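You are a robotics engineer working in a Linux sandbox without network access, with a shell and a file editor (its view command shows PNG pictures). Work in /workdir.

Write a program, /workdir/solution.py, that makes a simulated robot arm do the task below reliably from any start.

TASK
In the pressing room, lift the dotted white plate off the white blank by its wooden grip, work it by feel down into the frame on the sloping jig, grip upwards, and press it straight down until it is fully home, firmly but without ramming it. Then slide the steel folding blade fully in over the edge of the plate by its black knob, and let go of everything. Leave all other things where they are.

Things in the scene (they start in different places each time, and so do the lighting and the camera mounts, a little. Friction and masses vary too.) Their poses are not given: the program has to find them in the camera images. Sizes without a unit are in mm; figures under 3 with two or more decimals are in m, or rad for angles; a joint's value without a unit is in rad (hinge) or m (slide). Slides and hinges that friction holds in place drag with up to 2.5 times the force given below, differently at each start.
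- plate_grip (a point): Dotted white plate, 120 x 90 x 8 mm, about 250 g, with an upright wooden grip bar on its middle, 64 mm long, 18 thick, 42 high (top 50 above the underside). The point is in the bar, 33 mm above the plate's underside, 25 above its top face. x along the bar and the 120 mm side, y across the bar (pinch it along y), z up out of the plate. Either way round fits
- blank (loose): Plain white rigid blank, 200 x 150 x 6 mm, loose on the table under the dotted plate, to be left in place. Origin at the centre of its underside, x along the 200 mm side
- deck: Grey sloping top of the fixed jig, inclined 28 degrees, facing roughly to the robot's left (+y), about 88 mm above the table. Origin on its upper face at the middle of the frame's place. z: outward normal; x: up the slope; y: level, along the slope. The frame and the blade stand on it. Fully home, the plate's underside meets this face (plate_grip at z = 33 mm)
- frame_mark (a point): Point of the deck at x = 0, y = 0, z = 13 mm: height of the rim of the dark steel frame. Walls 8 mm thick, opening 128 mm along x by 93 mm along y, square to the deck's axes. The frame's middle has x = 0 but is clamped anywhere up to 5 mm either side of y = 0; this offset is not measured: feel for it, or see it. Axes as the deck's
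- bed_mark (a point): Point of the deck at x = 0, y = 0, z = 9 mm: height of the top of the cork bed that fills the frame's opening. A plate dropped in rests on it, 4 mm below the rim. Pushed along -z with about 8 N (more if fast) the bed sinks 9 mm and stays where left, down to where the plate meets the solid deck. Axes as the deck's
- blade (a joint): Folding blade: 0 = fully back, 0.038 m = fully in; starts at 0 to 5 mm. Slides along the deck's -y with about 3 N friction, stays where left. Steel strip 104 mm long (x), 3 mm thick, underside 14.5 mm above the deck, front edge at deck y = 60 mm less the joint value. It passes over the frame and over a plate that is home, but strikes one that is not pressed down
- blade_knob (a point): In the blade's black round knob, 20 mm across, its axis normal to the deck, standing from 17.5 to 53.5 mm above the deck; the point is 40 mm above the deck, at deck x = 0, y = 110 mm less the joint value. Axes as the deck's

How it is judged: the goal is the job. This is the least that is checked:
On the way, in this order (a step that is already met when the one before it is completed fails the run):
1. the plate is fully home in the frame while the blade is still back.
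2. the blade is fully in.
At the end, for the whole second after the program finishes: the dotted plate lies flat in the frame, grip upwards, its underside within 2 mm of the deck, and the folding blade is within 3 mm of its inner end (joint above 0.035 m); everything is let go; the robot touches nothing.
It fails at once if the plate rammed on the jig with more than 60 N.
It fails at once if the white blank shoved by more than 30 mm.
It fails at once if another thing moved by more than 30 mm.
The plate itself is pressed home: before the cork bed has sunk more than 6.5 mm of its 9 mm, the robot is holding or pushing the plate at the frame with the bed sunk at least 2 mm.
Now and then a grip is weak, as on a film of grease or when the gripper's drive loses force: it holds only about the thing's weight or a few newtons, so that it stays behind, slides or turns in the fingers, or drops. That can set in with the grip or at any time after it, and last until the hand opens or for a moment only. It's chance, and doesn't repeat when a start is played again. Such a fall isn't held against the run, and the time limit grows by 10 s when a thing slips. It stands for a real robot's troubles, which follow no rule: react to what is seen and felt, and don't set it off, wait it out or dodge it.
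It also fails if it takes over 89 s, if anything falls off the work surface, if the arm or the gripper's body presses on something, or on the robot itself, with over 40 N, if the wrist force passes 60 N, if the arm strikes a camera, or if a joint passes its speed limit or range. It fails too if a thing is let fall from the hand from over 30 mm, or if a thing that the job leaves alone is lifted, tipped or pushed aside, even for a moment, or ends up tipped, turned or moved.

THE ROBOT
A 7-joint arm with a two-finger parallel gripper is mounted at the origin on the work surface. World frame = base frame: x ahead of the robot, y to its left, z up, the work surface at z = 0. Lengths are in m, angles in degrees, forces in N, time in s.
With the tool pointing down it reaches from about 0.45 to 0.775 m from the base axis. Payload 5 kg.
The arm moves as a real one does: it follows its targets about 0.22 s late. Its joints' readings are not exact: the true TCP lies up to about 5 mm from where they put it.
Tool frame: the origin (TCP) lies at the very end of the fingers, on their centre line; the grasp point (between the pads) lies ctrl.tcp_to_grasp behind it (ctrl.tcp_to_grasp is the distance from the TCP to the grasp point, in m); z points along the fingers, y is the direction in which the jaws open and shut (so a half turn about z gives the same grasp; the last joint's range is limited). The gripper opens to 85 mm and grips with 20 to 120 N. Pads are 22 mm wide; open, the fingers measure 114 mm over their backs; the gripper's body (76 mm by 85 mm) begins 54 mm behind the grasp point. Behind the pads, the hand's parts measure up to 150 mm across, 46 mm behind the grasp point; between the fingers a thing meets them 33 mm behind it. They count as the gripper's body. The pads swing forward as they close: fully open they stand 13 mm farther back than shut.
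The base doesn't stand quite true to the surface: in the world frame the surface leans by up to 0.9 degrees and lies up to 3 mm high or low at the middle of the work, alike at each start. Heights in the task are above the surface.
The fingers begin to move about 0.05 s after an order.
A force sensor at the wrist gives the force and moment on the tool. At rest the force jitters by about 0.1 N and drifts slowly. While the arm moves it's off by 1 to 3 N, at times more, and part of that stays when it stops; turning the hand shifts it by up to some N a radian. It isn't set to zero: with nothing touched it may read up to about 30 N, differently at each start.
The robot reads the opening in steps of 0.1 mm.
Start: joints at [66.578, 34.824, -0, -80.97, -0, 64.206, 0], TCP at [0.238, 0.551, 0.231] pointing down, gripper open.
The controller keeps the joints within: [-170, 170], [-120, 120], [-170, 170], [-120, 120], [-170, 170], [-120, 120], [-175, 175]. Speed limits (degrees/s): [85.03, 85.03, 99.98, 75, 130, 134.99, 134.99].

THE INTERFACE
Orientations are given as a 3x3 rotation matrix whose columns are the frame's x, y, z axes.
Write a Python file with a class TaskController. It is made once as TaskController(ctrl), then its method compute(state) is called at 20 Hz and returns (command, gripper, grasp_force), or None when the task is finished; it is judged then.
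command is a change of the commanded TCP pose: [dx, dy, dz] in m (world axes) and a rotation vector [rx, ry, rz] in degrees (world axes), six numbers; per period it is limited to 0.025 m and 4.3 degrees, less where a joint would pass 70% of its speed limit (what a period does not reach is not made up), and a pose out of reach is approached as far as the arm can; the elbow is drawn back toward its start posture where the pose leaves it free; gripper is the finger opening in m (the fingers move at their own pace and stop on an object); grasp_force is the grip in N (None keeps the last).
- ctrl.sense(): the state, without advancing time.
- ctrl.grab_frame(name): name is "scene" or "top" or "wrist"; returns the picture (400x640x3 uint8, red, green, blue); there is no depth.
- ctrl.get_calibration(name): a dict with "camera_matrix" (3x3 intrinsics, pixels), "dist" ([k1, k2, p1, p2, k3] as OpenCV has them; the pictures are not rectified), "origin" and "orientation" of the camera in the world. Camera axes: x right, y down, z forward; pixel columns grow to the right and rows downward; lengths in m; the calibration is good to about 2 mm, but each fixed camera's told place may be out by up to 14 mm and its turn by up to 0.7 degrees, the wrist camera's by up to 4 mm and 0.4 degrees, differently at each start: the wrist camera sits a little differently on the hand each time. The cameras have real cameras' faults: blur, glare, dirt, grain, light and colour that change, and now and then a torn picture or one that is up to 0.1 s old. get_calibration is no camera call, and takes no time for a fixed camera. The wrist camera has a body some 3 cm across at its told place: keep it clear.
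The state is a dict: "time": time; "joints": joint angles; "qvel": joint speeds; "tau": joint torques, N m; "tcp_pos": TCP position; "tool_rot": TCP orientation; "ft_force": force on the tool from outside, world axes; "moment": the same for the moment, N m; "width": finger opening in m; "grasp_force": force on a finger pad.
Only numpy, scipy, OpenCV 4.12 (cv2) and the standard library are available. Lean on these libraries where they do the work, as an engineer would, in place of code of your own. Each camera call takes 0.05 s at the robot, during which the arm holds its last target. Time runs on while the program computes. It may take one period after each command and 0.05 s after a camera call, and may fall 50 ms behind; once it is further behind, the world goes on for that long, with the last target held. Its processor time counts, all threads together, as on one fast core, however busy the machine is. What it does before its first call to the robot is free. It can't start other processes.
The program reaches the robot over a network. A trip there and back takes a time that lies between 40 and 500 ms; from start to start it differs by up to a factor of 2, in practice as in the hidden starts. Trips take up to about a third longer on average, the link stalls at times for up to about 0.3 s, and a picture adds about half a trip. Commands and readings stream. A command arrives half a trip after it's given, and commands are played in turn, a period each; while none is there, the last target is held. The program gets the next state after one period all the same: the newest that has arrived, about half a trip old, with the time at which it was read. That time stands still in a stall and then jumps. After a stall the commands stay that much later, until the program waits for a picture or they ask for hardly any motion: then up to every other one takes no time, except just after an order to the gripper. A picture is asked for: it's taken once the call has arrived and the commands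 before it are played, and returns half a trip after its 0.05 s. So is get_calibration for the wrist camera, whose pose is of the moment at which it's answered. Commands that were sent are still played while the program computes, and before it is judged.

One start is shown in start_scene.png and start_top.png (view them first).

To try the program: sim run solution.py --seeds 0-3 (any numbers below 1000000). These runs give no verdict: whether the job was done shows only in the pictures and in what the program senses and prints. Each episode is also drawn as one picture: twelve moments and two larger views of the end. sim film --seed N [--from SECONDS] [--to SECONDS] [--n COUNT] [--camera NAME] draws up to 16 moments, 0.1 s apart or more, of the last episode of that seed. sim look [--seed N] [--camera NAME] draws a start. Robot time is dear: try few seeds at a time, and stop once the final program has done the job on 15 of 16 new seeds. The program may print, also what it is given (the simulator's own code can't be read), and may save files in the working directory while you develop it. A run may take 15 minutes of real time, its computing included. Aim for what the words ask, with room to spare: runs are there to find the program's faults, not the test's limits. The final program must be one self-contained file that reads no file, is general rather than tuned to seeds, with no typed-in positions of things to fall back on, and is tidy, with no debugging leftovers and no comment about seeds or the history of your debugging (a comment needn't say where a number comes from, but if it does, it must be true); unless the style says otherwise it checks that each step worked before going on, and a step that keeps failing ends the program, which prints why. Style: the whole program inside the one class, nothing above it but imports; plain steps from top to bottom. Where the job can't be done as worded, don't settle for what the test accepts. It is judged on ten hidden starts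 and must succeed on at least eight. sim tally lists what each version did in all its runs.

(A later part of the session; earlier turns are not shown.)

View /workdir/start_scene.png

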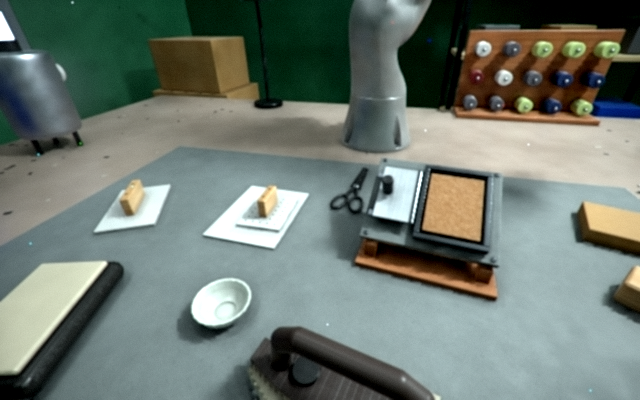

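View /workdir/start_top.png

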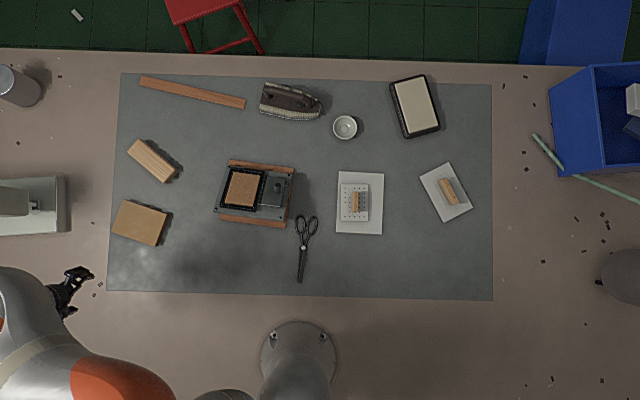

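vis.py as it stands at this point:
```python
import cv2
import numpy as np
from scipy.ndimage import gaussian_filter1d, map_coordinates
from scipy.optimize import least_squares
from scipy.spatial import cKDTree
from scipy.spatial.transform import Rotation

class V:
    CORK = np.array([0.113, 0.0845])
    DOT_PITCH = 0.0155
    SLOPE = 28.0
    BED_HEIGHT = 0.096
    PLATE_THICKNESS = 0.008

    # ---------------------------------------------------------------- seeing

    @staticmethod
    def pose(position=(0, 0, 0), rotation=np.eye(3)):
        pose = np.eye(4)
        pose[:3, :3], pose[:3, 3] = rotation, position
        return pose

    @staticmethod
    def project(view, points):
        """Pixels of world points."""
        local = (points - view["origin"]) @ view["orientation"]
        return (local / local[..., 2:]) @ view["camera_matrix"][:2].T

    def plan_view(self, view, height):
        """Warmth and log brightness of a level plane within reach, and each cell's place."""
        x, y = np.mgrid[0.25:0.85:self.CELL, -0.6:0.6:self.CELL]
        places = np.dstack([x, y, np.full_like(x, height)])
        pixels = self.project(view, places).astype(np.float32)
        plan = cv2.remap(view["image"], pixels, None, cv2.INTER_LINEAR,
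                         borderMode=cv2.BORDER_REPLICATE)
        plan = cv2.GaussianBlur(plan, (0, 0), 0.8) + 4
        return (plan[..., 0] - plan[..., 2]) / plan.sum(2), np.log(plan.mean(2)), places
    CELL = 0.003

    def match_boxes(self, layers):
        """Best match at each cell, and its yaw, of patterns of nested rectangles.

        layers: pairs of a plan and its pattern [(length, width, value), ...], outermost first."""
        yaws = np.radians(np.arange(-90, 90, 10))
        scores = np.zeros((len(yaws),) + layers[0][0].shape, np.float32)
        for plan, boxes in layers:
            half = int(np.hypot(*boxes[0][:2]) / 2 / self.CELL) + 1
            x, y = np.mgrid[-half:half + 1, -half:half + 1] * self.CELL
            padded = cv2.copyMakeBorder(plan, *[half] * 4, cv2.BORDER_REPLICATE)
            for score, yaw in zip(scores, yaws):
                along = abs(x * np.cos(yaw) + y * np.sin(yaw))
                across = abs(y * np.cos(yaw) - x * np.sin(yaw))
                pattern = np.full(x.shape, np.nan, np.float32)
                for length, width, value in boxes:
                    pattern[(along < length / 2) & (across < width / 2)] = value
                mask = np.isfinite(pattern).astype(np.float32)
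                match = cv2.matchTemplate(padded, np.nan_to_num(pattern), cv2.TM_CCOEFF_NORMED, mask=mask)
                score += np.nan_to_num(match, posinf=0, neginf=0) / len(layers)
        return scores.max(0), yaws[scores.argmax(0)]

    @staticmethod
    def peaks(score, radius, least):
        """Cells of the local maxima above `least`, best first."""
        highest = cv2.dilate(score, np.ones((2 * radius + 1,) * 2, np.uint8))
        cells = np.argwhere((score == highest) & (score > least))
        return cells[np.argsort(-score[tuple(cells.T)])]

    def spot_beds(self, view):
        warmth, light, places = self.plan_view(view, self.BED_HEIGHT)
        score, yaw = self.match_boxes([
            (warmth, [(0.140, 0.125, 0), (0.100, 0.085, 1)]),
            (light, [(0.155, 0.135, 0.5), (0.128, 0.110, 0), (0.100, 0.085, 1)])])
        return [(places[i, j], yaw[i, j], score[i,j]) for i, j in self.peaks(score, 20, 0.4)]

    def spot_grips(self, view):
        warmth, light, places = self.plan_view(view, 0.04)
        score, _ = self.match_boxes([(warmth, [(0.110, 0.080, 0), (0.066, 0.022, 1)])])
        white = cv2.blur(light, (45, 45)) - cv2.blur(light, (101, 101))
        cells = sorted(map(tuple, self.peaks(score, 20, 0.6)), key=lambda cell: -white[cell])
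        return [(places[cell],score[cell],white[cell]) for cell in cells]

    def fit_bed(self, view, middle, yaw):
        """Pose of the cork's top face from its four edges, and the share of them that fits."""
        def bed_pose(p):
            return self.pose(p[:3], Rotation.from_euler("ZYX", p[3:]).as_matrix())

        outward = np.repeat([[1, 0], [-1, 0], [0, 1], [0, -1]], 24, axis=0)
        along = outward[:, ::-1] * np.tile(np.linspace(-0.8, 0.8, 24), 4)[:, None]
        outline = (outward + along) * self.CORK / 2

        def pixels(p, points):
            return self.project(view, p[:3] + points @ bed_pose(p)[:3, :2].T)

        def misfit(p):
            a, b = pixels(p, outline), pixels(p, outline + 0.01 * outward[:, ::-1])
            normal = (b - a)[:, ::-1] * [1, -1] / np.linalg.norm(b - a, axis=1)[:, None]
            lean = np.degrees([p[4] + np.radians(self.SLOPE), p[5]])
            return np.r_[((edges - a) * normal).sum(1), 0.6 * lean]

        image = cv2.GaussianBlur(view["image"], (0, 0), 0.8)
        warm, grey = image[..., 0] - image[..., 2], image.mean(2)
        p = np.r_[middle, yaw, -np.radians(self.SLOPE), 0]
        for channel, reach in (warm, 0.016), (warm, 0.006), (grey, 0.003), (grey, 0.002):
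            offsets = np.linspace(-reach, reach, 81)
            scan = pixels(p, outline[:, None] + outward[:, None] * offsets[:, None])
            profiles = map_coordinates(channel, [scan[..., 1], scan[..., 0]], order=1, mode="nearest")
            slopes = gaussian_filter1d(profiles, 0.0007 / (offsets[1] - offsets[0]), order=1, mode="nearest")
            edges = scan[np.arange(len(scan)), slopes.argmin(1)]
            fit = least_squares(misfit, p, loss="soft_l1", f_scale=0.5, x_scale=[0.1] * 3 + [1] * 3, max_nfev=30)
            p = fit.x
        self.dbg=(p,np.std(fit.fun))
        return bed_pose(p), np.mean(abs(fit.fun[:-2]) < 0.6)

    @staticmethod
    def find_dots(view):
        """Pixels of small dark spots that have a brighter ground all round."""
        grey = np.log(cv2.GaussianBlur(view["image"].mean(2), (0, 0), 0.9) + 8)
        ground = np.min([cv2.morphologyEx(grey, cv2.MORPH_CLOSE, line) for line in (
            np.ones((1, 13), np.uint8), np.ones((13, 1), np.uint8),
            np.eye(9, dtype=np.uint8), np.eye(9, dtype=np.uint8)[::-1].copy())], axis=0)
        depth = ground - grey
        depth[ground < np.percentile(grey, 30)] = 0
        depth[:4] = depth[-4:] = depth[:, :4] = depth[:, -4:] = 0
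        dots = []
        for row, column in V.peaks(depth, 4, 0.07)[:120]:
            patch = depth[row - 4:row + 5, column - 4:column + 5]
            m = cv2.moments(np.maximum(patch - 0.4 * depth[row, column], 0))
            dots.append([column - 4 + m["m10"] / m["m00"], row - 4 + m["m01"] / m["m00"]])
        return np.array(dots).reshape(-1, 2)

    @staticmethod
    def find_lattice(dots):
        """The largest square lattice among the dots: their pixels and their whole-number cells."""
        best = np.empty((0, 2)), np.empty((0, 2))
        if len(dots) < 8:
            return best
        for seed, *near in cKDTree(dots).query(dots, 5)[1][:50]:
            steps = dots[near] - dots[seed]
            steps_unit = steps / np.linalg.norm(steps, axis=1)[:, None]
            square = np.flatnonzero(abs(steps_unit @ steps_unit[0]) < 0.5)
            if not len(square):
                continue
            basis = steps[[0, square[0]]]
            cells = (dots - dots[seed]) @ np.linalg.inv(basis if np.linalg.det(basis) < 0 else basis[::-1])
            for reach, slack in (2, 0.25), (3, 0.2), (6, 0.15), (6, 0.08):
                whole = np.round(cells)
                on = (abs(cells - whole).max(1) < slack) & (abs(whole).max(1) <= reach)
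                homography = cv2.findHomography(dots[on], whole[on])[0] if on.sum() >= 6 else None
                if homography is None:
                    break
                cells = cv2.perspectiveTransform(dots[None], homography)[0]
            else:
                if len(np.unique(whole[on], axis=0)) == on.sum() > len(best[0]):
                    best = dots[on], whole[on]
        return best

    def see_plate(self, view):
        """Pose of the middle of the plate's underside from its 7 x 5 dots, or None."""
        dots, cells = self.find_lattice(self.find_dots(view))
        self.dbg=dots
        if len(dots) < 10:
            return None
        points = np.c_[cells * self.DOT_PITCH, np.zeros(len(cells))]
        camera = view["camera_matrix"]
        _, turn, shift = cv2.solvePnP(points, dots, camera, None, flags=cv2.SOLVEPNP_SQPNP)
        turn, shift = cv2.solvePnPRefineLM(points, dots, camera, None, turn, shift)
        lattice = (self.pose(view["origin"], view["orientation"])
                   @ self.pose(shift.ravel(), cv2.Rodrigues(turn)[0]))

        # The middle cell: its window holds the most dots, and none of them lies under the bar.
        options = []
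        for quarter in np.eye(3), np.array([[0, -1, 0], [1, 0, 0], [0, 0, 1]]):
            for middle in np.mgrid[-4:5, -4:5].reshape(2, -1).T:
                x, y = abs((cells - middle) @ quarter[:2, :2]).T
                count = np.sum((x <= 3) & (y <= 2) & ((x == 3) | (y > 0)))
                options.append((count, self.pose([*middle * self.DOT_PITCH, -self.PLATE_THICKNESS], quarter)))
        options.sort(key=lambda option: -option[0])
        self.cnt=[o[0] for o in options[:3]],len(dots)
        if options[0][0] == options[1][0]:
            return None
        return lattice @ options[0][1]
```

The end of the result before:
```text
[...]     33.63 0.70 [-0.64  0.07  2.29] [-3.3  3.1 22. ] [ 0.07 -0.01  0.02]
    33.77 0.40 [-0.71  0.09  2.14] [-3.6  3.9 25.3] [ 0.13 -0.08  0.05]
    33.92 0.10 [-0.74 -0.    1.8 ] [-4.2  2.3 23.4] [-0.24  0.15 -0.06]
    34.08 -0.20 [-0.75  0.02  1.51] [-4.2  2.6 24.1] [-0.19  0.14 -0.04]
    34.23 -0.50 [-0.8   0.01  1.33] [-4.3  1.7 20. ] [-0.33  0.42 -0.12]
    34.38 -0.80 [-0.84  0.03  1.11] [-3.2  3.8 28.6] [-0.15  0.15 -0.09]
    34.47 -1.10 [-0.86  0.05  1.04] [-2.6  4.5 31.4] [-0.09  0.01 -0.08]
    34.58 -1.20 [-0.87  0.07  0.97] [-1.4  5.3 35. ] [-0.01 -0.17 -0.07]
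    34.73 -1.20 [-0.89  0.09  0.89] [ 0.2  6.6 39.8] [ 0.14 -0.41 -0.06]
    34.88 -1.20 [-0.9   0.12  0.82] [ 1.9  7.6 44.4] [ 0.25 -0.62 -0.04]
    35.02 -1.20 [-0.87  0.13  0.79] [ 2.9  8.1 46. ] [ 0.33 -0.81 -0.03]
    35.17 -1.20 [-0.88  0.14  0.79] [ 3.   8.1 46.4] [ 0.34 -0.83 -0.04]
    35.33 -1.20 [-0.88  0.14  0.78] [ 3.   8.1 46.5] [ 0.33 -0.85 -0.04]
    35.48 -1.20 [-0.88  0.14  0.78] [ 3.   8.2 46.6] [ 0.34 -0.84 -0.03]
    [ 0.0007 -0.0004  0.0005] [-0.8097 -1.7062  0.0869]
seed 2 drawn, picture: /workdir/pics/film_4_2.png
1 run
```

```bash
cd /workdir; python3 -c "
from vis import *
import pickle,glob
v=V();o=pickle.load(open(glob.glob('d/r*')[0],'rb'));ims=[]
for n,im,k,s in o[1:]:
    w=dict(k,image=im.astype('f4'));d=v.find_dots(w);l,_=v.find_lattice(d);a=im[...,::-1].copy()
    for p in d:cv2.circle(a,tuple(p.round().astype(int)),5,(0,0,255))
    for p in l:cv2.circle(a,tuple(p.round().astype(int)),5,(0,255,0))
    ims.append(a)
cv2.imwrite('m.png',np.vstack([np.hstack(ims[i:i+2]) for i in range(0,8,2)]))"
```

View /workdir/m.png

View /workdir/pics/film_4_2.png

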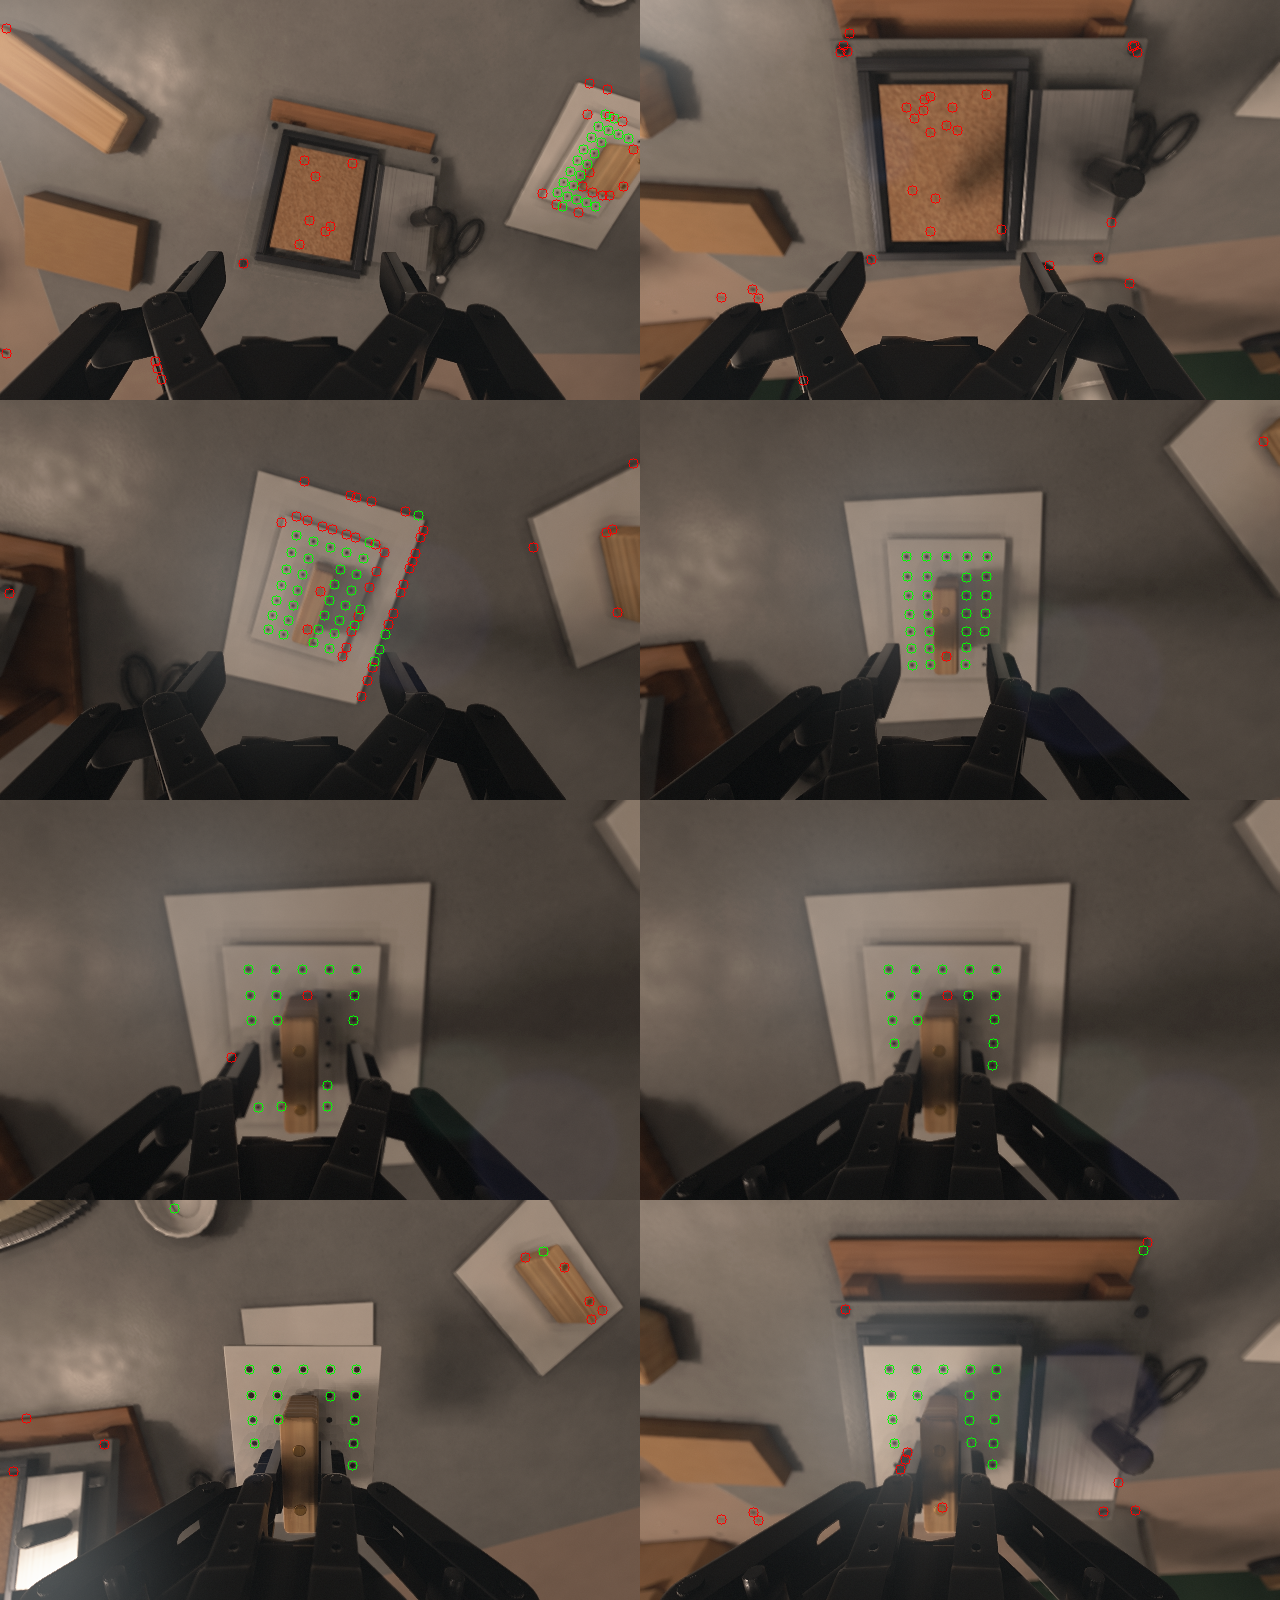

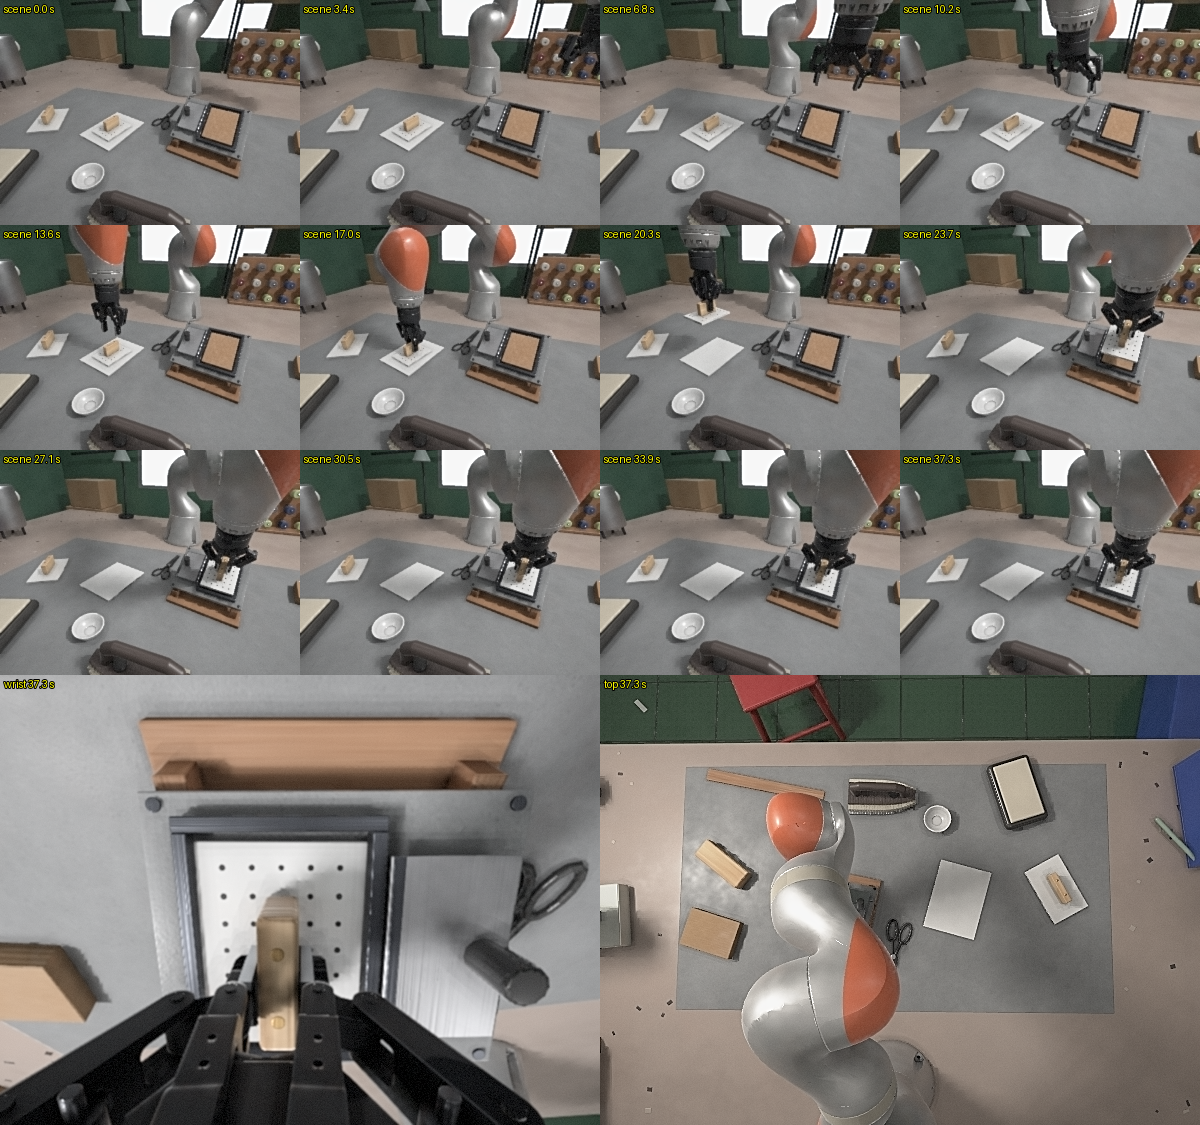

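```bash
cd /workdir; cat > t3.py <<'E'
from vis import *
import pickle,glob
np.set_printoptions(precision=5,suppress=True)
v=V()
for f,idx in [(f,[6,7,8]) for f in sorted(glob.glob('d/q*'))]+[(glob.glob('d/r*')[0],[3,4,5])]:
    o=[dict(k,image=im.astype('f4')) for n,im,k,s in pickle.load(open(f,'rb'))]
    T=v.see_plate(o[idx[1]]);obs=[]
    G=np.array([[i,j,0] for i in range(-3,4) for j in range(-2,3) if j or abs(i)==3],float)
    for i in idx:
        d=v.find_dots(o[i]);uv=v.project(o[i],(G*0.0155+[0,0,.008])@T[:3,:3].T+T[:3,3]);e,n=cKDTree(d).query(uv);obs.append((o[i],G[e<3],d[n[e<3]]))
    def res(x):
        R=Rotation.from_rotvec(x[3:6]).as_matrix()@T[:3,:3]
        return np.concatenate([(v.project(w,(g*[x[6],x[7],0])@R.T+x[:3])-d).ravel() for w,g,d in obs])
    r=least_squares(res,np.r_[T[:3,3],0,0,0,.0155,.0155],loss='soft_l1',f_scale=.2);print(r.x,np.median(abs(r.fun)))
E
python3 t3.py
```

```text
[ 0.54815 -0.16672  0.00845  0.0195   0.00187 -0.00308  0.01601  0.01601] 0.1472105169036979
[ 0.48318  0.21639  0.0134   0.00034  0.00726 -0.00024  0.01573  0.01577] 0.07877994967981294
[ 0.52548 -0.18929  0.01827 -0.00318 -0.00818 -0.00032  0.0153   0.01519] 0.273958677774516
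```

```bash
cd /workdir; cat > t4.py <<'E'
from vis import *
import pickle,glob
v=V();o=pickle.load(open(glob.glob('d/r*')[0],'rb'))
for i in 6,7,8:
    w=dict(o[i][2],image=o[i][1].astype('f4'));d,c=v.find_lattice(v.find_dots(w));k=(abs(d[:,0]-305)<70)&(d[:,1]>150);d,c=d[k],c[k]
    H=cv2.findHomography(c,d)[0]
    top=np.argsort(d[:,1])[:5];top=top[np.argsort(d[top,0])];mid=c[top[2]];ey=c[top[3]]-mid;ex=np.array([ey[1],-ey[0]])
    if cv2.perspectiveTransform((mid+ex)[None,None],H)[0,0,1]>d[top[2],1]:ex=-ex
    out=[]
    for base,dr,t in (mid-ex*.5,ey,np.linspace(2.5,3.3,161)),(mid-ex*.5,-ey,np.linspace(2.5,3.3,161)),(mid+1.5*ey,ex,np.linspace(.4,1.4,201)):
        uv=cv2.perspectiveTransform((base+t[:,None]*dr)[None],H)[0];p=map_coordinates(w['image'].mean(2),uv.T[::-1],order=3);out.append(t[gaussian_filter1d(p,4,order=1).argmin()])
    print(out,90/(out[0]+out[1]),60/(3+out[2]))
E
python3 t4.py
```

```text
[np.float64(2.875), np.float64(2.895), np.float64(0.865)] 15.597920277296362 15.523932729624837
[np.float64(2.855), np.float64(2.88), np.float64(0.84)] 15.693112467306017 15.625
[np.float64(2.905), np.float64(2.87), np.float64(0.865)] 15.584415584415584 15.523932729624837
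```

```bash
cd /workdir; cat > solution.py <<'E'
import cv2
import numpy as np
from scipy.ndimage import gaussian_filter1d, map_coordinates
from scipy.optimize import least_squares
from scipy.spatial import cKDTree
from scipy.spatial.transform import Rotation


class TaskController:
    """Presses the dotted plate into the jig's frame and slides the folding blade over it.

    The steps are generators that yield one command a period. Poses are 4x4 matrices.
    `frame` is the deck under the frame's middle (x up the slope, y to the blade),
    `plate` the middle of the plate's underside, `held` the plate in the tool's axes.
    """

    PERIOD = 0.05

    # The things (m, degrees). The cork's size and the dots' pitch were measured in pictures.
    SLOPE = 28.0
    BED_ABOVE_TABLE = 0.096
    BED_ABOVE_DECK = 0.009
    CORK_SIZE = np.array([0.113, 0.0845])
    PLATE_SIZE = np.array([0.120, 0.090])
    PLATE_THICKNESS = 0.008
    BAR_THICKNESS = 0.018
    DOT_PITCH = 0.0155
    DOT_CELLS = np.array([(x, y) for x in range(-3, 4) for y in range(-2, 3) if y or abs(x) == 3])
    KNOB_DIAMETER = 0.020
    KNOB_Y_BACK = 0.110
    KNOB_Y_IN = 0.072
    FRAME_PLAY = 0.005

    # The work (m, N).
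    TRAVEL_HEIGHT = 0.19        # of the fingertips above the table
    BAR_GRASP_HEIGHT = 0.016    # of the fingertips above the plate's underside
    KNOB_GRASP_HEIGHT = 0.026   # of the fingertips above the deck
    ENTRY_HEIGHT = 0.016        # of the plate above the deck, just clear of the rim
    HOME_HEIGHT = 0.0035        # a plate lower than this has met the deck
    LIGHT_GRIP, CARRY_GRIP, FIRM_GRIP = 20, 40, 80
    PRESS_FORCE, SLIDE_FORCE = 31, 15
    PRESS_LEAD, SLIDE_LEAD = 0.0016, 0.0016     # how far the target may run ahead of the hand
    PLAN_CELL = 0.003

    def __init__(self, ctrl):
        self.ctrl = ctrl
        self.state = ctrl.sense()
        self.start = self.target = self.tcp()
        wrist = ctrl.get_calibration("wrist")
        self.wrist_matrix = wrist["camera_matrix"]
        self.wrist_dist = wrist["dist"]
        self.wrist_mount = np.linalg.inv(self.start) @ self.pose(wrist["origin"], wrist["orientation"])
        self.opening, self.grip = 0.085, self.LIGHT_GRIP
        self.carrying = False
        self.steps = self.job()

    def compute(self, state):
        self.state = state
        try:
            return next(self.steps, None)
        except RuntimeError as reason:
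            print(f"Giving up at {self.state['time']:.1f} s: {reason}")
            return None

    # ------------------------------------------------------------------ the job

    def job(self):
        overview = self.fixed_view("top")
        frame = yield from self.locate_frame(overview)
        plate = yield from self.locate_plate(self.spot_grips(overview), frame)

        for _ in range(5):
            held = yield from self.pick_up(plate)
            if held is not None:
                held = yield from self.carry_to_frame(held, frame)
            if held is not None:
                yield from self.press_home(held, frame)
            plate = yield from self.let_go_and_look(frame)
            if held is not None and self.is_home(plate, frame):
                break
            print("The plate is not home: taking it again.")
        else:
            raise RuntimeError("the plate could not be pressed home")

        yield from self.slide_blade(frame, pinch_y=held[1, 3])
        print(f"Done at {self.state['time']:.1f} s: the plate is home and the blade is in.")

    def locate_frame(self, overview):
        """Find the cork bed from above, then measure it close up, square to the deck."""
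        for place, _ in self.spot_beds(overview)[:2]:
            yield from self.move(self.upright(place[:2], 0.23))
            view = yield from self.look()
            fits = [self.fit_bed(view, middle, yaw + half_turn)
                    for middle, yaw in self.spot_beds(view, place[:2], (0.12, 0.12))[:2]
                    for half_turn in (0, np.pi)]
            bed, share = max(fits, key=lambda fit: fit[1], default=(None, 0))
            if share < 0.7:
                continue
            facing = self.either_way(bed)
            yield from self.move(self.tool_on(facing, x=0.04, z=0.05))
            for _ in range(3):
                view = yield from self.look()
                close, share = self.fit_bed(view, bed[:3, 3], np.arctan2(bed[1, 0], bed[0, 0]))
                if share > 0.8:
                    return close @ self.pose([0, 0, -self.BED_ABOVE_DECK])
        raise RuntimeError("the frame's cork bed was not found")

    def locate_plate(self, places, frame):
        """Look at likely places until the dots are seen; failing that, survey the table anew."""
        for _ in range(2):
            for place in places[:3]:
                by_jig = np.linalg.norm(place[:2] - frame[:2, 3]) < 0.25
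                yield from self.travel(self.upright(place[:2], 0.22 if by_jig else 0.11))
                plate = yield from self.look_for_plate()
                if plate is not None:
                    return plate
            yield from self.travel(self.start)
            places = self.spot_grips(self.fixed_view("top"))
        raise RuntimeError("the dotted plate was not found lying grip upwards")

    def pick_up(self, plate):
        """Pinch the bar and lift a little. Returns `held`, or None if the plate didn't follow."""
        if plate[2, 2] < np.cos(np.radians(50)):
            raise RuntimeError("the plate lies too steeply to be taken by its grip")
        self.opening = 0.05
        above = self.tool_on(self.either_way(plate), z=0.07)
        if np.linalg.norm(above[:2, 3] - self.target[:2, 3]) > 0.08:
            yield from self.travel(above)
        else:
            yield from self.move(above)
        closer = yield from self.look_for_plate(plate)
        plate = self.either_way(plate if closer is None else closer)
        grasp = self.tool_on(plate, z=self.BAR_GRASP_HEIGHT)
        yield from self.move(grasp, speed=0.08)
        if not (yield from self.pinch(self.BAR_THICKNESS)):
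            return None

        lift = 0.015
        self.grip, self.carrying = self.CARRY_GRIP, True
        yield from self.move(self.tool_on(plate, z=self.BAR_GRASP_HEIGHT + lift), speed=0.05)
        expected = np.linalg.inv(grasp) @ plate
        held = yield from self.look_in_hand(expected)
        if held is None:
            return None
        slip = self.difference(expected, held)
        if abs(slip[2]) < 0.003 and np.linalg.norm(slip[3:5]) < 4:
            return held
        print("The plate slips in the fingers: setting it down.")
        clearance = self.lowest_corner(np.linalg.inv(plate) @ self.target @ held)
        yield from self.move(self.target @ self.pose([0, 0, max(clearance - 0.002, 0)]), speed=0.04)
        return None

    def carry_to_frame(self, held, frame):
        """Bring the plate over the frame. Returns `held` as it is now, or None if it was lost."""
        facing = self.either_way(frame)
        yield from self.move(self.raised(self.target), self.tool_on(facing, z=0.10),
                             self.tool_on(facing, z=0.064))
        return (yield from self.look_in_hand(held))

    def press_home(self, held, frame):
        """Feel the plate down into the frame, stepping off the rim if it catches, and press."""
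        facing = self.either_way(frame)
        normal = facing[:3, 2]
        offset = np.zeros(2)
        for tries_left in range(4, -1, -1):
            yield from self.move(self.entry_pose(held, facing, offset), speed=0.05)
            self.grip = self.FIRM_GRIP
            yield from self.wait(0.2)
            # Should the bar slide in the fingers, their tips go on to press on the plate itself.
            reach = (self.target[:3, 3] - facing[:3, 3]) @ normal - 0.003
            felt = yield from self.push(-normal, reach, self.PRESS_FORCE, self.PRESS_LEAD)
            plate = self.tcp() @ held
            if felt is None or (plate[:3, 3] - facing[:3, 3]) @ normal < self.HOME_HEIGHT or not tries_left:
                return

            # The moment tells which edge stands on the rim.
            force, moment = felt @ facing[:3, :3]
            contact = np.array([-moment[1], moment[0]]) / force[2]
            axis = np.argmax(abs(contact) / self.PLATE_SIZE)
            offset[axis] -= np.sign(contact[axis]) * (0.003, 0.0015)[axis]
            print("The plate caught on the rim: stepping aside.")
            yield from self.move(self.pose(0.008 * normal) @ self.tcp(), speed=0.03)
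            held = yield from self.look_in_hand(held)
            if held is None:
                return

    def let_go_and_look(self, frame):
        """Open the hand, back off, and return where the plate lies now."""
        self.carrying = False
        lost = self.state["width"] < self.BAR_THICKNESS / 2
        yield from self.release(0.05)
        if not lost or self.target[2, 3] < 0.1:
            yield from self.move(self.target @ self.pose([0, 0, -0.055]), speed=0.12)
        plate = yield from self.look_for_plate()
        if plate is None:
            self.opening = 0.085
            places = [self.target[:3, 3], frame[:3, 3] + 0.2 * frame[:3, 2]]
            plate = yield from self.locate_plate(places, frame)
        return plate

    def is_home(self, plate, frame):
        local = np.linalg.inv(frame) @ plate
        return (np.all(abs(local[:3, 3]) < [0.008, 0.005, self.HOME_HEIGHT])
                and local[2, 2] > np.cos(np.radians(3)))

    def slide_blade(self, frame, pinch_y):
        """Take the knob between the pads and slide it until its stop is felt.

        pinch_y: where along the tool's y the camera sees a thing that is pinched."""
        def tool_at(y, z):
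            return (self.tool_on(self.either_way(frame @ self.pose([0, y, z])))
                    @ self.pose([0, -pinch_y, 0]))

        def knob_y():
            pinched = np.linalg.inv(frame) @ self.tcp() @ [0, pinch_y, 0, 1]
            return pinched[1] + (self.state["width"] - self.KNOB_DIAMETER) / 2

        # Closing short of the knob draws it inward, never against its back stop.
        y = self.KNOB_Y_BACK - self.FRAME_PLAY - 0.002
        before_stop = self.KNOB_Y_IN + self.FRAME_PLAY + 0.003
        self.opening = 0.062
        yield from self.move(tool_at(y, 0.075))
        for _ in range(4):
            yield from self.move(tool_at(y, self.KNOB_GRASP_HEIGHT), speed=0.08)
            felt = None
            if (yield from self.pinch(self.KNOB_DIAMETER, give=0.026)):
                self.grip = self.CARRY_GRIP
                yield from self.move(tool_at(min(y, before_stop), self.KNOB_GRASP_HEIGHT), speed=0.03)
                felt = yield from self.push(-frame[:3, 1], 0.018, self.SLIDE_FORCE, self.SLIDE_LEAD)
            y = knob_y()
            yield from self.release(max(0.042, self.state["width"] + 0.008))
            if felt is not None and abs(y - self.KNOB_Y_IN) < self.FRAME_PLAY + 0.003:
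                yield from self.move(self.target @ self.pose([0, 0, -0.07]), speed=0.12)
                return
            print("The blade is not in: taking the knob again.")
            y = np.clip(y, self.KNOB_Y_IN - self.FRAME_PLAY, self.KNOB_Y_BACK - self.FRAME_PLAY)
        raise RuntimeError("the blade could not be slid to its stop")

    # ------------------------------------------------------------------ poses

    @staticmethod
    def pose(position=(0, 0, 0), rotation=np.eye(3)):
        pose = np.eye(4)
        pose[:3, :3], pose[:3, 3] = rotation, position
        return pose

    @staticmethod
    def difference(a, b):
        """Shift and rotation vector (degrees) that lead from pose a to pose b."""
        turn = Rotation.from_matrix(b[:3, :3] @ a[:3, :3].T).as_rotvec(degrees=True)
        return np.r_[b[:3, 3] - a[:3, 3], turn]

    @staticmethod
    def either_way(thing, x_along=None):
        """The pose or its half turn about z, whichever has x along `x_along` (or to the base)."""
        x_along = -thing[:2, 3] if x_along is None else x_along
        return thing if thing[:2, 0] @ x_along[:2] > 0 else thing @ np.diag([-1, -1, 1, 1])

    def tcp(self):
        return self.pose(self.state["tcp_pos"], self.state["tool_rot"])

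    def tool_on(self, thing, x=0.0, z=0.0):
        """The tool pointing down a thing's z, its jaws along the thing's y."""
        return thing @ self.pose([x, 0, z], np.diag([-1, 1, -1]))

    def upright(self, place, height):
        """The tool pointing down, as near above a place as it reaches."""
        radius = np.linalg.norm(place)
        return self.pose([*place / radius * np.clip(radius, 0.45, 0.72), height], np.diag([1, -1, -1]))

    def raised(self, tool):
        return self.pose([0, 0, max(self.TRAVEL_HEIGHT - tool[2, 3], 0)]) @ tool

    def lowest_corner(self, plate):
        return plate[2, 3] - abs(plate[2, :2]) @ self.PLATE_SIZE / 2

    def entry_pose(self, held, facing, offset):
        """The tool's pose that holds the plate square, just above the frame's opening."""
        tool = np.linalg.inv(held)
        # A plate that has swung far between the pads is left to swing back on the bed.
        swing = Rotation.from_matrix(tool[:3, :3] @ np.diag([-1, 1, -1])).as_rotvec(degrees=True)[1]
        excess = swing - np.clip(swing, -8, 8)
        pivot = self.pose([0, 0, -self.ctrl.tcp_to_grasp / 2])
        swung = self.pose(rotation=Rotation.from_euler("y", -excess, degrees=True).as_matrix())
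        tool = tool @ pivot @ swung @ np.linalg.inv(pivot)
        return facing @ self.pose([*offset, self.ENTRY_HEIGHT - self.lowest_corner(tool @ held)]) @ tool

    # ------------------------------------------------------------------ moving

    def command(self, target):
        change, self.target = self.difference(self.target, target), target
        return change, self.opening, self.grip

    def wait(self, seconds):
        for _ in range(round(seconds / self.PERIOD)):
            yield self.command(self.target)

    def dropped(self):
        return self.carrying and self.state["width"] < self.BAR_THICKNESS / 2

    def glide(self, goals, speed, turn_speed=30):
        """Stream a smooth path through the goals; it ends early if the plate is dropped."""
        origin = self.target
        points = np.array([self.difference(origin, goal) for goal in (origin, *goals)])
        legs = np.diff(points, axis=0)
        seconds = np.maximum(np.linalg.norm(legs[:, :3], axis=1) / speed,
                             np.linalg.norm(legs[:, 3:], axis=1) / turn_speed)
        times = np.r_[0, np.cumsum(seconds + 1e-6)]
        clock = np.arange(-0.2, times[-1] + 0.25, self.PERIOD)
        path = np.column_stack([np.interp(clock, times, column) for column in points.T])
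        for point in gaussian_filter1d(path, 2, axis=0, mode="nearest", radius=4)[1:]:
            if self.dropped():
                return
            turn = Rotation.from_rotvec(point[3:], degrees=True).as_matrix()
            yield self.command(self.pose(origin[:3, 3] + point[:3], turn @ origin[:3, :3]))

    def arrive(self, seconds):
        """Wait until the hand is at its target; returns whether it got there."""
        for _ in range(round(seconds / self.PERIOD)):
            error = self.difference(self.tcp(), self.target)
            if np.linalg.norm(error[:3]) < 0.0005 and np.linalg.norm(error[3:]) < 0.1:
                return True
            yield self.command(self.target)
        return False

    def move(self, *goals, speed=0.3):
        """Move through the goals and stop at the last, making up what speed limits cut off."""
        for _ in range(3):
            yield from self.glide(goals, speed)
            if (yield from self.arrive(2.0)):
                return
            self.ctrl.get_calibration("wrist")      # returns once all commands are played
            if (yield from self.arrive(0.8)):
                return
            goals, speed, self.target = [self.target], min(speed, 0.05), self.tcp()
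        raise RuntimeError("the arm does not get where it is sent")

    def travel(self, goal):
        """Move to the goal above everything on the table."""
        yield from self.move(self.raised(self.target), self.raised(goal), goal)

    def push(self, direction, distance, stop_force, lead):
        """Advance until something solid is felt; returns its force and moment, or None.

        The target never runs more than `lead` ahead of the last reading. The arm's own
        springiness then bounds the force, however late the readings come."""
        def load():
            return np.array([self.state["ft_force"], self.state["moment"]])

        origin, width, zero = self.target, self.state["width"], load()
        longest_lead, sent, trail = 1.3 * lead, 0.0, []
        felt = None
        for _ in range(round(25 / self.PERIOD)):
            gone = (self.state["tcp_pos"] - origin[:3, 3]) @ direction
            force = -(load() - zero)[0] @ direction
            trail.append((self.state["time"], gone))
            earlier = np.interp(self.state["time"] - 0.3, *zip(*trail))
            stalled = gone - earlier < 0.0001 and sent - gone > 0.8 * lead
            if force > stop_force and (stalled or force > stop_force + 8):
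                felt = load() - zero
                break
            if gone > distance - 0.0005 or abs(self.state["width"] - width) > 0.006:
                break
            if stalled:
                lead = min(lead + 0.00002, longest_lead)
            sent = max(sent, min(sent + 0.005 * self.PERIOD, gone + lead, distance))
            yield self.command(self.pose(sent * direction) @ origin)
        relaxed = max(min(sent, gone) - 0.0005, 0)
        yield self.command(self.pose(relaxed * direction) @ origin)
        return felt

    def pinch(self, thickness, give=0.010):
        """Close gently, slowly over the last `give`; returns whether the thing is in the pads."""
        self.grip = self.LIGHT_GRIP
        for self.opening in np.arange(thickness + give, thickness - 0.006, -0.002):
            yield self.command(self.target)
        self.opening = 0.0
        for _ in range(round(1.5 / self.PERIOD)):
            if self.state["grasp_force"] > self.LIGHT_GRIP / 2 and abs(self.state["width"] - thickness) < 0.003:
                return True
            yield self.command(self.target)
        return False

    def release(self, opening):
        self.opening = min(opening, 0.085)
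        for _ in range(round(2.5 / self.PERIOD)):
            yield self.command(self.target)
            if self.state["width"] > self.opening - 0.008:
                return
        raise RuntimeError("the fingers do not open")

    # ------------------------------------------------------------------ seeing

    def picture(self, name, matrix, dist):
        return cv2.undistort(self.ctrl.grab_frame(name), matrix, dist).astype(np.float32)

    def fixed_view(self, name):
        camera = self.ctrl.get_calibration(name)
        return {"image": self.picture(name, camera["camera_matrix"], camera["dist"]),
                "matrix": camera["camera_matrix"],
                "pose": self.pose(camera["origin"], camera["orientation"])}

    def look(self):
        """A wrist view, taken at rest."""
        yield from self.wait(0.1)
        image = self.picture("wrist", self.wrist_matrix, self.wrist_dist)
        self.state = self.ctrl.sense()
        return {"image": image, "matrix": self.wrist_matrix, "pose": self.tcp() @ self.wrist_mount}

    def look_for_plate(self, expected=None):
        for _ in range(2):
            plate = self.see_plate((yield from self.look()), expected)
            if plate is not None:
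                return plate
        return None

    def look_in_hand(self, expected):
        """`held` as seen (as expected, if the dots can't be made out); None with an empty hand."""
        plate = None if self.dropped() else (yield from self.look_for_plate(self.tcp() @ expected))
        if self.dropped():
            print("The plate has left the fingers.")
            return None
        if plate is None:
            return expected
        return self.either_way(np.linalg.inv(self.tcp()) @ plate, x_along=expected[:3, 0])

    @staticmethod
    def project(view, points):
        local = (points - view["pose"][:3, 3]) @ view["pose"][:3, :3]
        return (local / local[..., 2:]) @ view["matrix"][:2].T

    @staticmethod
    def peaks(score, radius, least):
        """Cells of the local maxima above `least`, best first."""
        highest = cv2.dilate(score, np.ones((2 * radius + 1,) * 2, np.uint8))
        cells = np.argwhere((score == highest) & (score > least))
        return cells[np.argsort(-score[tuple(cells.T)])]

    def plan_view(self, view, height, middle, extent):
        """Warmth of colour and log brightness over a level plane, and each cell's place."""
        axes = [np.arange(m - e, m + e, self.PLAN_CELL) for m, e in zip(middle, extent)]
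        x, y = np.meshgrid(*axes, indexing="ij")
        places = np.dstack([x, y, np.full_like(x, height)])
        plan = cv2.remap(view["image"], self.project(view, places).astype(np.float32), None,
                         cv2.INTER_LINEAR, borderMode=cv2.BORDER_REPLICATE)
        plan = cv2.GaussianBlur(plan, (0, 0), 0.8) + 4
        return (plan[..., 0] - plan[..., 2]) / plan.sum(2), np.log(plan.mean(2)), places

    def match_boxes(self, *layers):
        """Best correlation at each cell, and its yaw, with patterns of nested rectangles.

        Each layer is a plan and its pattern [(length, width, value), ...], outermost first."""
        yaws = np.radians(np.arange(-90, 90, 10))
        scores = np.zeros((len(yaws), *layers[0][0].shape), np.float32)
        for plan, boxes in layers:
            half = int(np.hypot(*boxes[0][:2]) / 2 / self.PLAN_CELL) + 1
            x, y = np.mgrid[-half:half + 1, -half:half + 1] * self.PLAN_CELL
            padded = cv2.copyMakeBorder(plan, half, half, half, half, cv2.BORDER_REFLECT)
            for score, yaw in zip(scores, yaws):
                along = abs(x * np.cos(yaw) + y * np.sin(yaw))
                across = abs(y * np.cos(yaw) - x * np.sin(yaw))
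                pattern, mask = np.zeros((2, *x.shape), np.float32)
                for length, width, value in boxes:
                    inside = (along < length / 2) & (across < width / 2)
                    pattern[inside], mask[inside] = value, 1
                match = cv2.matchTemplate(padded, pattern, cv2.TM_CCOEFF_NORMED, mask=mask)
                score += np.where(abs(match) <= 1, match, 0) / len(layers)
        return scores.max(0), yaws[scores.argmax(0)]

    def spot_beds(self, view, middle=(0.55, 0), extent=(0.25, 0.55)):
        """Places and yaws of what looks like cork in a dark frame, likeliest first."""
        warmth, light, places = self.plan_view(view, self.BED_ABOVE_TABLE, middle, extent)
        cork = (self.CORK_SIZE[0] * np.cos(np.radians(self.SLOPE)), self.CORK_SIZE[1], 1)
        score, yaw = self.match_boxes((warmth, [(0.140, 0.125, 0), cork]),
                                      (light, [(0.155, 0.135, 0.5), (0.128, 0.110, 0), cork]))
        return [(places[i, j], yaw[i, j]) for i, j in self.peaks(score, 20, 0.4)]

    def spot_grips(self, view, middle=(0.55, 0), extent=(0.25, 0.55)):
        """Places of what looks like the wooden bar on a plain ground, likeliest first."""
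        warmth, _, places = self.plan_view(view, 0.04, middle, extent)
        score, _ = self.match_boxes((warmth, [(0.110, 0.080, 0), (0.066, 0.022, 1)]))
        return [places[i, j] for i, j in self.peaks(score, 20, 0.55)]

    def fit_bed(self, view, middle, yaw):
        """Pose of the cork's top face from its four edges, and the share of them that fits."""
        outward = np.repeat([[1, 0], [-1, 0], [0, 1], [0, -1]], 24, axis=0)
        sideways = outward[:, ::-1]
        outline = (outward + sideways * np.tile(np.linspace(-0.8, 0.8, 24), 4)[:, None]) * self.CORK_SIZE / 2
        nominal_lean = np.radians([-self.SLOPE, 0])

        def bed_pose(p):
            return self.pose(p[:3], Rotation.from_euler("ZYX", p[3:]).as_matrix())

        def pixels(p, points):
            return self.project(view, p[:3] + points @ bed_pose(p)[:3, :2].T)

        def misfit(p, edges):
            a, b = pixels(p, outline), pixels(p, outline + 0.01 * sideways)
            normal = (b - a)[:, ::-1] * [1, -1] / np.linalg.norm(b - a, axis=1)[:, None]
            return np.r_[((edges - a) * normal).sum(1), 0.6 * np.degrees(p[4:] - nominal_lean)]

        image = cv2.GaussianBlur(view["image"], (0, 0), 0.8)
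        warm, grey = image[..., 0] - image[..., 2], image.mean(2)
        p = np.r_[middle, yaw, nominal_lean]
        for channel, reach in (warm, 0.016), (warm, 0.006), (grey, 0.003), (grey, 0.002):
            offsets, step = np.linspace(-reach, reach, 81, retstep=True)
            scan = pixels(p, outline[:, None] + outward[:, None] * offsets[:, None])
            profiles = map_coordinates(channel, [scan[..., 1], scan[..., 0]], order=1, mode="nearest")
            slopes = gaussian_filter1d(profiles, 0.0007 / step, order=1, mode="nearest")
            edges = scan[np.arange(len(scan)), slopes.argmin(1)]
            fit = least_squares(misfit, p, args=(edges,), loss="soft_l1", f_scale=0.5,
                                x_scale=[0.1, 0.1, 0.1, 1, 1, 1], max_nfev=30)
            p = fit.x
        upright = np.all(abs(p[4:] - nominal_lean) < np.radians(3))
        return bed_pose(p), upright * np.mean(abs(fit.fun[:-2]) < 0.6)

    def find_dots(self, view):
        """Pixels of small dark spots that have a brighter ground all round."""
        grey = np.log(cv2.GaussianBlur(view["image"].mean(2), (0, 0), 0.9) + 8)
        lines = np.ones((1, 13)), np.ones((13, 1)), np.eye(9), np.eye(9)[::-1]
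        ground = np.min([cv2.morphologyEx(grey, cv2.MORPH_CLOSE, line.astype(np.uint8))
                         for line in lines], axis=0)
        depth = np.where(ground > np.percentile(grey, 95) - 1.2, ground - grey, 0)
        depth = np.pad(depth[4:-4, 4:-4], 4)
        dots = []
        for row, column in self.peaks(depth, 4, 0.09)[:120]:
            patch = depth[row - 4:row + 5, column - 4:column + 5]
            m = cv2.moments(np.maximum(patch - 0.4 * depth[row, column], 0))
            dots.append([column - 4 + m["m10"] / m["m00"], row - 4 + m["m01"] / m["m00"]])
        return np.array(dots).reshape(-1, 2)

    @staticmethod
    def find_lattice(dots):
        """The largest square lattice among the dots: their pixels and whole-number cells."""
        best = np.empty((0, 2)), np.empty((0, 2))
        if len(dots) < 8:
            return best
        for seed, *near in cKDTree(dots).query(dots, 5)[1][:50]:
            steps = dots[near] - dots[seed]
            directions = steps / np.linalg.norm(steps, axis=1)[:, None]
            square = np.flatnonzero(abs(directions @ directions[0]) < 0.5)
            if not len(square):
                continue
            basis = steps[[0, square[0]]]
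            cells = (dots - dots[seed]) @ np.linalg.inv(basis if np.linalg.det(basis) < 0 else basis[::-1])
            for reach, slack in (2, 0.25), (3, 0.2), (4, 0.15), (6, 0.1):
                whole = np.round(cells)
                on = (abs(cells - whole).max(1) < slack) & (abs(whole).max(1) <= reach)
                homography = cv2.findHomography(dots[on], whole[on])[0] if on.sum() >= 6 else None
                if homography is None:
                    break
                cells = cv2.perspectiveTransform(dots[None], homography)[0]
            else:
                if len(np.unique(whole[on], axis=0)) == on.sum() > len(best[0]):
                    best = dots[on], whole[on]
        return best

    def see_plate(self, view, expected=None):
        """The plate's pose from its dots, or None. `expected` only settles ties."""
        dots = self.find_dots(view)
        pixels, cells = self.find_lattice(dots)
        if len(cells) < 9 or np.ptp(cells, axis=0).min() < 2:
            return None
        points = np.c_[cells * self.DOT_PITCH, np.zeros(len(cells))]
        _, turn, shift = cv2.solvePnP(points, pixels, view["matrix"], None, flags=cv2.SOLVEPNP_SQPNP)
        lattice = view["pose"] @ self.pose(shift.ravel(), cv2.Rodrigues(turn)[0])

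        # Lay the plate's pattern on the lattice where it takes in the most dots.
        options = []
        for quarter in np.eye(3), np.array([[0, -1, 0], [1, 0, 0], [0, 0, 1]]):
            for middle in np.mgrid[-4:5, -4:5].reshape(2, -1).T:
                placed = (cells - middle) @ quarter[:2, :2]
                count = (placed[:, None] == self.DOT_CELLS).all(2).sum()
                plate = lattice @ self.pose([*middle * self.DOT_PITCH, -self.PLATE_THICKNESS], quarter)
                if expected is not None:
                    count += 0.5 * (np.linalg.norm((plate - expected)[:3, 3]) < self.DOT_PITCH / 2
                                    and abs(plate[:3, 0] @ expected[:3, 0]) > 0.7)
                options.append((count, plate))
        (most, plate), (next_most, _) = sorted(options, key=lambda option: -option[0])[:2]
        if most == next_most:
            return None

        # Refine on the pattern's own dots alone.
        pattern = np.c_[self.DOT_CELLS * self.DOT_PITCH, np.full(len(self.DOT_CELLS), self.PLATE_THICKNESS)]

        def adjusted(p):
            return plate @ self.pose(p[:3], Rotation.from_rotvec(p[3:]).as_matrix())

        def drawn(p):
            return self.project(view, pattern @ adjusted(p)[:3, :3].T + adjusted(p)[:3, 3])

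        p = np.zeros(6)
        for slack in 3.0, 1.2, 0.7:
            distance, nearest = cKDTree(dots).query(drawn(p))
            seen = distance < slack
            if seen.sum() < 9:
                return None
            p = least_squares(lambda q: (drawn(q)[seen] - dots[nearest[seen]]).ravel(), p, loss="soft_l1",
                              f_scale=0.15, x_scale=[0.05, 0.05, 0.05, 1, 1, 1], max_nfev=30).x
        return adjusted(p)
E
cat > dbg.py <<'E'

import pickle, time as _t, os
np.set_printoptions(precision=2,suppress=True,linewidth=200)
_B=TaskController
def _f(T): return None if T is None else f"{T[:3,3]*1e3} {Rotation.from_matrix(T[:3,:3]).as_euler('ZYX',degrees=True)}"
class TaskController(_B):
    def __init__(s,c):
        s.views=[];s.name='d/v%d.pkl'%(_t.time()*1000%1e8);s.trace=[];s.fr=None;s.phase='';s.t0=0;s.fired=False
        super().__init__(c); print(s.name,'lat',round(c.sense()['time'],2))
    def log(s,*a): print('%.1f'%s.state['time'],*a)
    def compute(s,st):
        r=super().compute(st)
        s.trace.append((s.phase,st,s.target))
        if r is None:
            pickle.dump((s.views,s.trace,s.fr),open(s.name,'wb'))
            return r
        return inject(s,r)
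    def look(s):
        v=yield from super().look(); s.views.append(dict(v,image=v['image'].astype('u1'),t=s.state['time'])); return v
    def fixed_view(s,n):
        v=super().fixed_view(n); s.views.append(dict(v,image=v['image'].astype('u1'),t=s.state['time'])); return v
    def fit_bed(s,*a):
        r=super().fit_bed(*a)
        if r[1]>0.3: s.log('bed',_f(r[0]),round(r[1],2))
        return r
    def see_plate(s,*a):
        r=super().see_plate(*a)
        if r is None: s.log('NO PLATE',len(s.views)-1)
        return r
    def locate_frame(s,*a):
        s.fr=yield from super().locate_frame(*a); return s.fr
    def look_in_hand(s,e):
        r=yield from super().look_in_hand(e); s.log('held',_f(r)); return r
    def is_home(s,p,f):
        s.log('in frame',_f(np.linalg.inv(f)@p)); return super().is_home(p,f)
    def pick_up(s,p):
        s.log('pick',_f(p)); s.phase='pick';s.t0=s.state['time']; return (yield from super().pick_up(p))
    def carry_to_frame(s,*a):
        s.phase='carry';s.t0=s.state['time']; return (yield from super().carry_to_frame(*a))
    def push(s,d,*a):
        s.phase='push' if abs(d[2])>.5 else 'slide';s.t0=t=s.state['time'];n=len(s.trace);f0=s.state['ft_force']
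        r=yield from super().push(d,*a); s.phase=''
        F=np.array([-(x[1]['ft_force']-f0)@d for x in s.trace[n:]] or [0])
        s.log('push %.1fs'%(s.state['time']-t),'tcp',(np.linalg.inv(s.fr)@s.tcp())[:3,3]*1e3,'median F %.1f'%np.median(F),'w %.1f'%(s.state['width']*1e3),None if r is None else (r@s.fr[:3,:3]).ravel()); return r
def inject(s,r): return r
E
cat solution.py dbg.py > dev.py; sim run dev.py --seeds 0-2
```

```text
seed 0: ran (36.27 s, 1.07 s of it while the program computed)
  peaks (forces smoothed over 0.04 s; joint_speed as a share of its limit): {'wrist_N': 35.57, 'joint_speed': 0.33}
  printed:
    d/v14300336.pkl lat 0.05
    4.1 bed [522.34 183.21  98.92] [166.5  -28.37  -0.08] 1.0
    6.5 bed [524.02 183.5  101.23] [166.5  -28.13  -0.98] 1.0
    9.4 pick [ 549.68 -167.77    8.56] [24.34  0.    0.92]
    14.7 held [ 0.2   0.3  16.11] [-180.     -0.02  179.8 ]
    18.1 held [ 0.3   0.38 16.09] [179.99   0.01 179.78]
    23.8 push 4.2s tcp [ 0.06 -0.41 17.12] median F 7.3 w 16.9 [ 4.78  2.61 36.54  0.93 -1.52 -0.08]
    25.7 in frame [-4.38 -0.27  1.18] [ 0.03 -0.32  0.17]
    33.2 push 2.0s tcp [-0.2  75.14 26.12] median F 0.3 w 18.8 [ 0.91 17.57  1.56  3.42 -0.13 -0.01]
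    Done at 34.9 s: the plate is home and the blade is in.
seed 1: ran (42.78 s, 0.96 s of it while the program computed)
  peaks (forces smoothed over 0.04 s; joint_speed as a share of its limit): {'wrist_N': 37.19, 'joint_speed': 0.49}
  printed:
    d/v14300336.pkl lat 0.06
    4.6 bed [ 503.85 -191.98   96.99] [-166.62  -28.18   -0.29] 1.0
    7.0 bed [ 503.79 -192.68   98.39] [-166.76  -27.83   -0.59] 1.0
    10.3 pick [484.97 216.27   9.39] [169.18  -0.4   -0.33]
    15.1 held [ 0.03 -3.64 16.15] [179.96   0.18 179.82]
    18.4 held [ 0.14 -3.63 16.13] [ 179.91   -0.05 -179.93]
    24.4 push 4.5s tcp [-0.08  3.69 16.96] median F 7.5 w 16.9 [ 6.27 -2.81 38.23 -0.75 -1.78  0.03]
    26.4 in frame [-4.33 -0.29  1.09] [ 0.01 -0.4  -0.22]
    36.7 push 2.2s tcp [-0.19 78.11 26.35] median F 0.2 w 18.8 [-3.81 20.65  0.71  4.07  0.78  0.  ]
    Done at 41.4 s: the plate is home and the blade is in.
seed 2: ran (46.16 s, 1.02 s of it while the program computed)
  peaks (forces smoothed over 0.04 s; joint_speed as a share of its limit): {'wrist_N': 38.17, 'joint_speed': 0.44}
  printed:
    d/v14300336.pkl lat 0.06
    4.3 bed [502.21 179.95  97.17] [168.16 -28.71   0.36] 1.0
    6.8 bed [503.   181.11  99.95] [168.38 -28.03  -0.37] 1.0
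    9.9 pick [ 524.07 -189.66    6.9 ] [161.44  -0.18  -0.14]
    15.1 held [ 0.18 -0.37 30.92] [-179.75   -0.02  179.86]
    The plate slips in the fingers: setting it down.
    The plate is not home: taking it again.
    17.5 pick [ 524.39 -188.41    7.05] [161.25  -0.18  -0.24]
    22.3 held [ 0.17 -0.32 16.21] [-179.82    0.07 -179.88]
    25.4 held [ 0.27 -0.28 16.29] [-179.79   -0.17  179.96]
    31.9 push 4.9s tcp [ 0.11  0.22 17.26] median F 7.3 w 16.9 [ 8.64  2.39 37.86  0.79 -1.87 -0.01]
    34.0 in frame [-4.29  0.45  1.2 ] [-0.06 -0.25 -0.03]
    43.0 push 3.5s tcp [-0.08 71.54 26.27] median F 0.0 w 18.8 [ 0.97 16.56  2.16  3.26 -0.14 -0.03]
    Done at 44.7 s: the plate is home and the blade is in.
seed 0 drawn, picture: /workdir/pics/film_7_0.png
seed 1 drawn, picture: /workdir/pics/film_7_1.png
seed 2 drawn, picture: /workdir/pics/film_7_2.png
3 run
```

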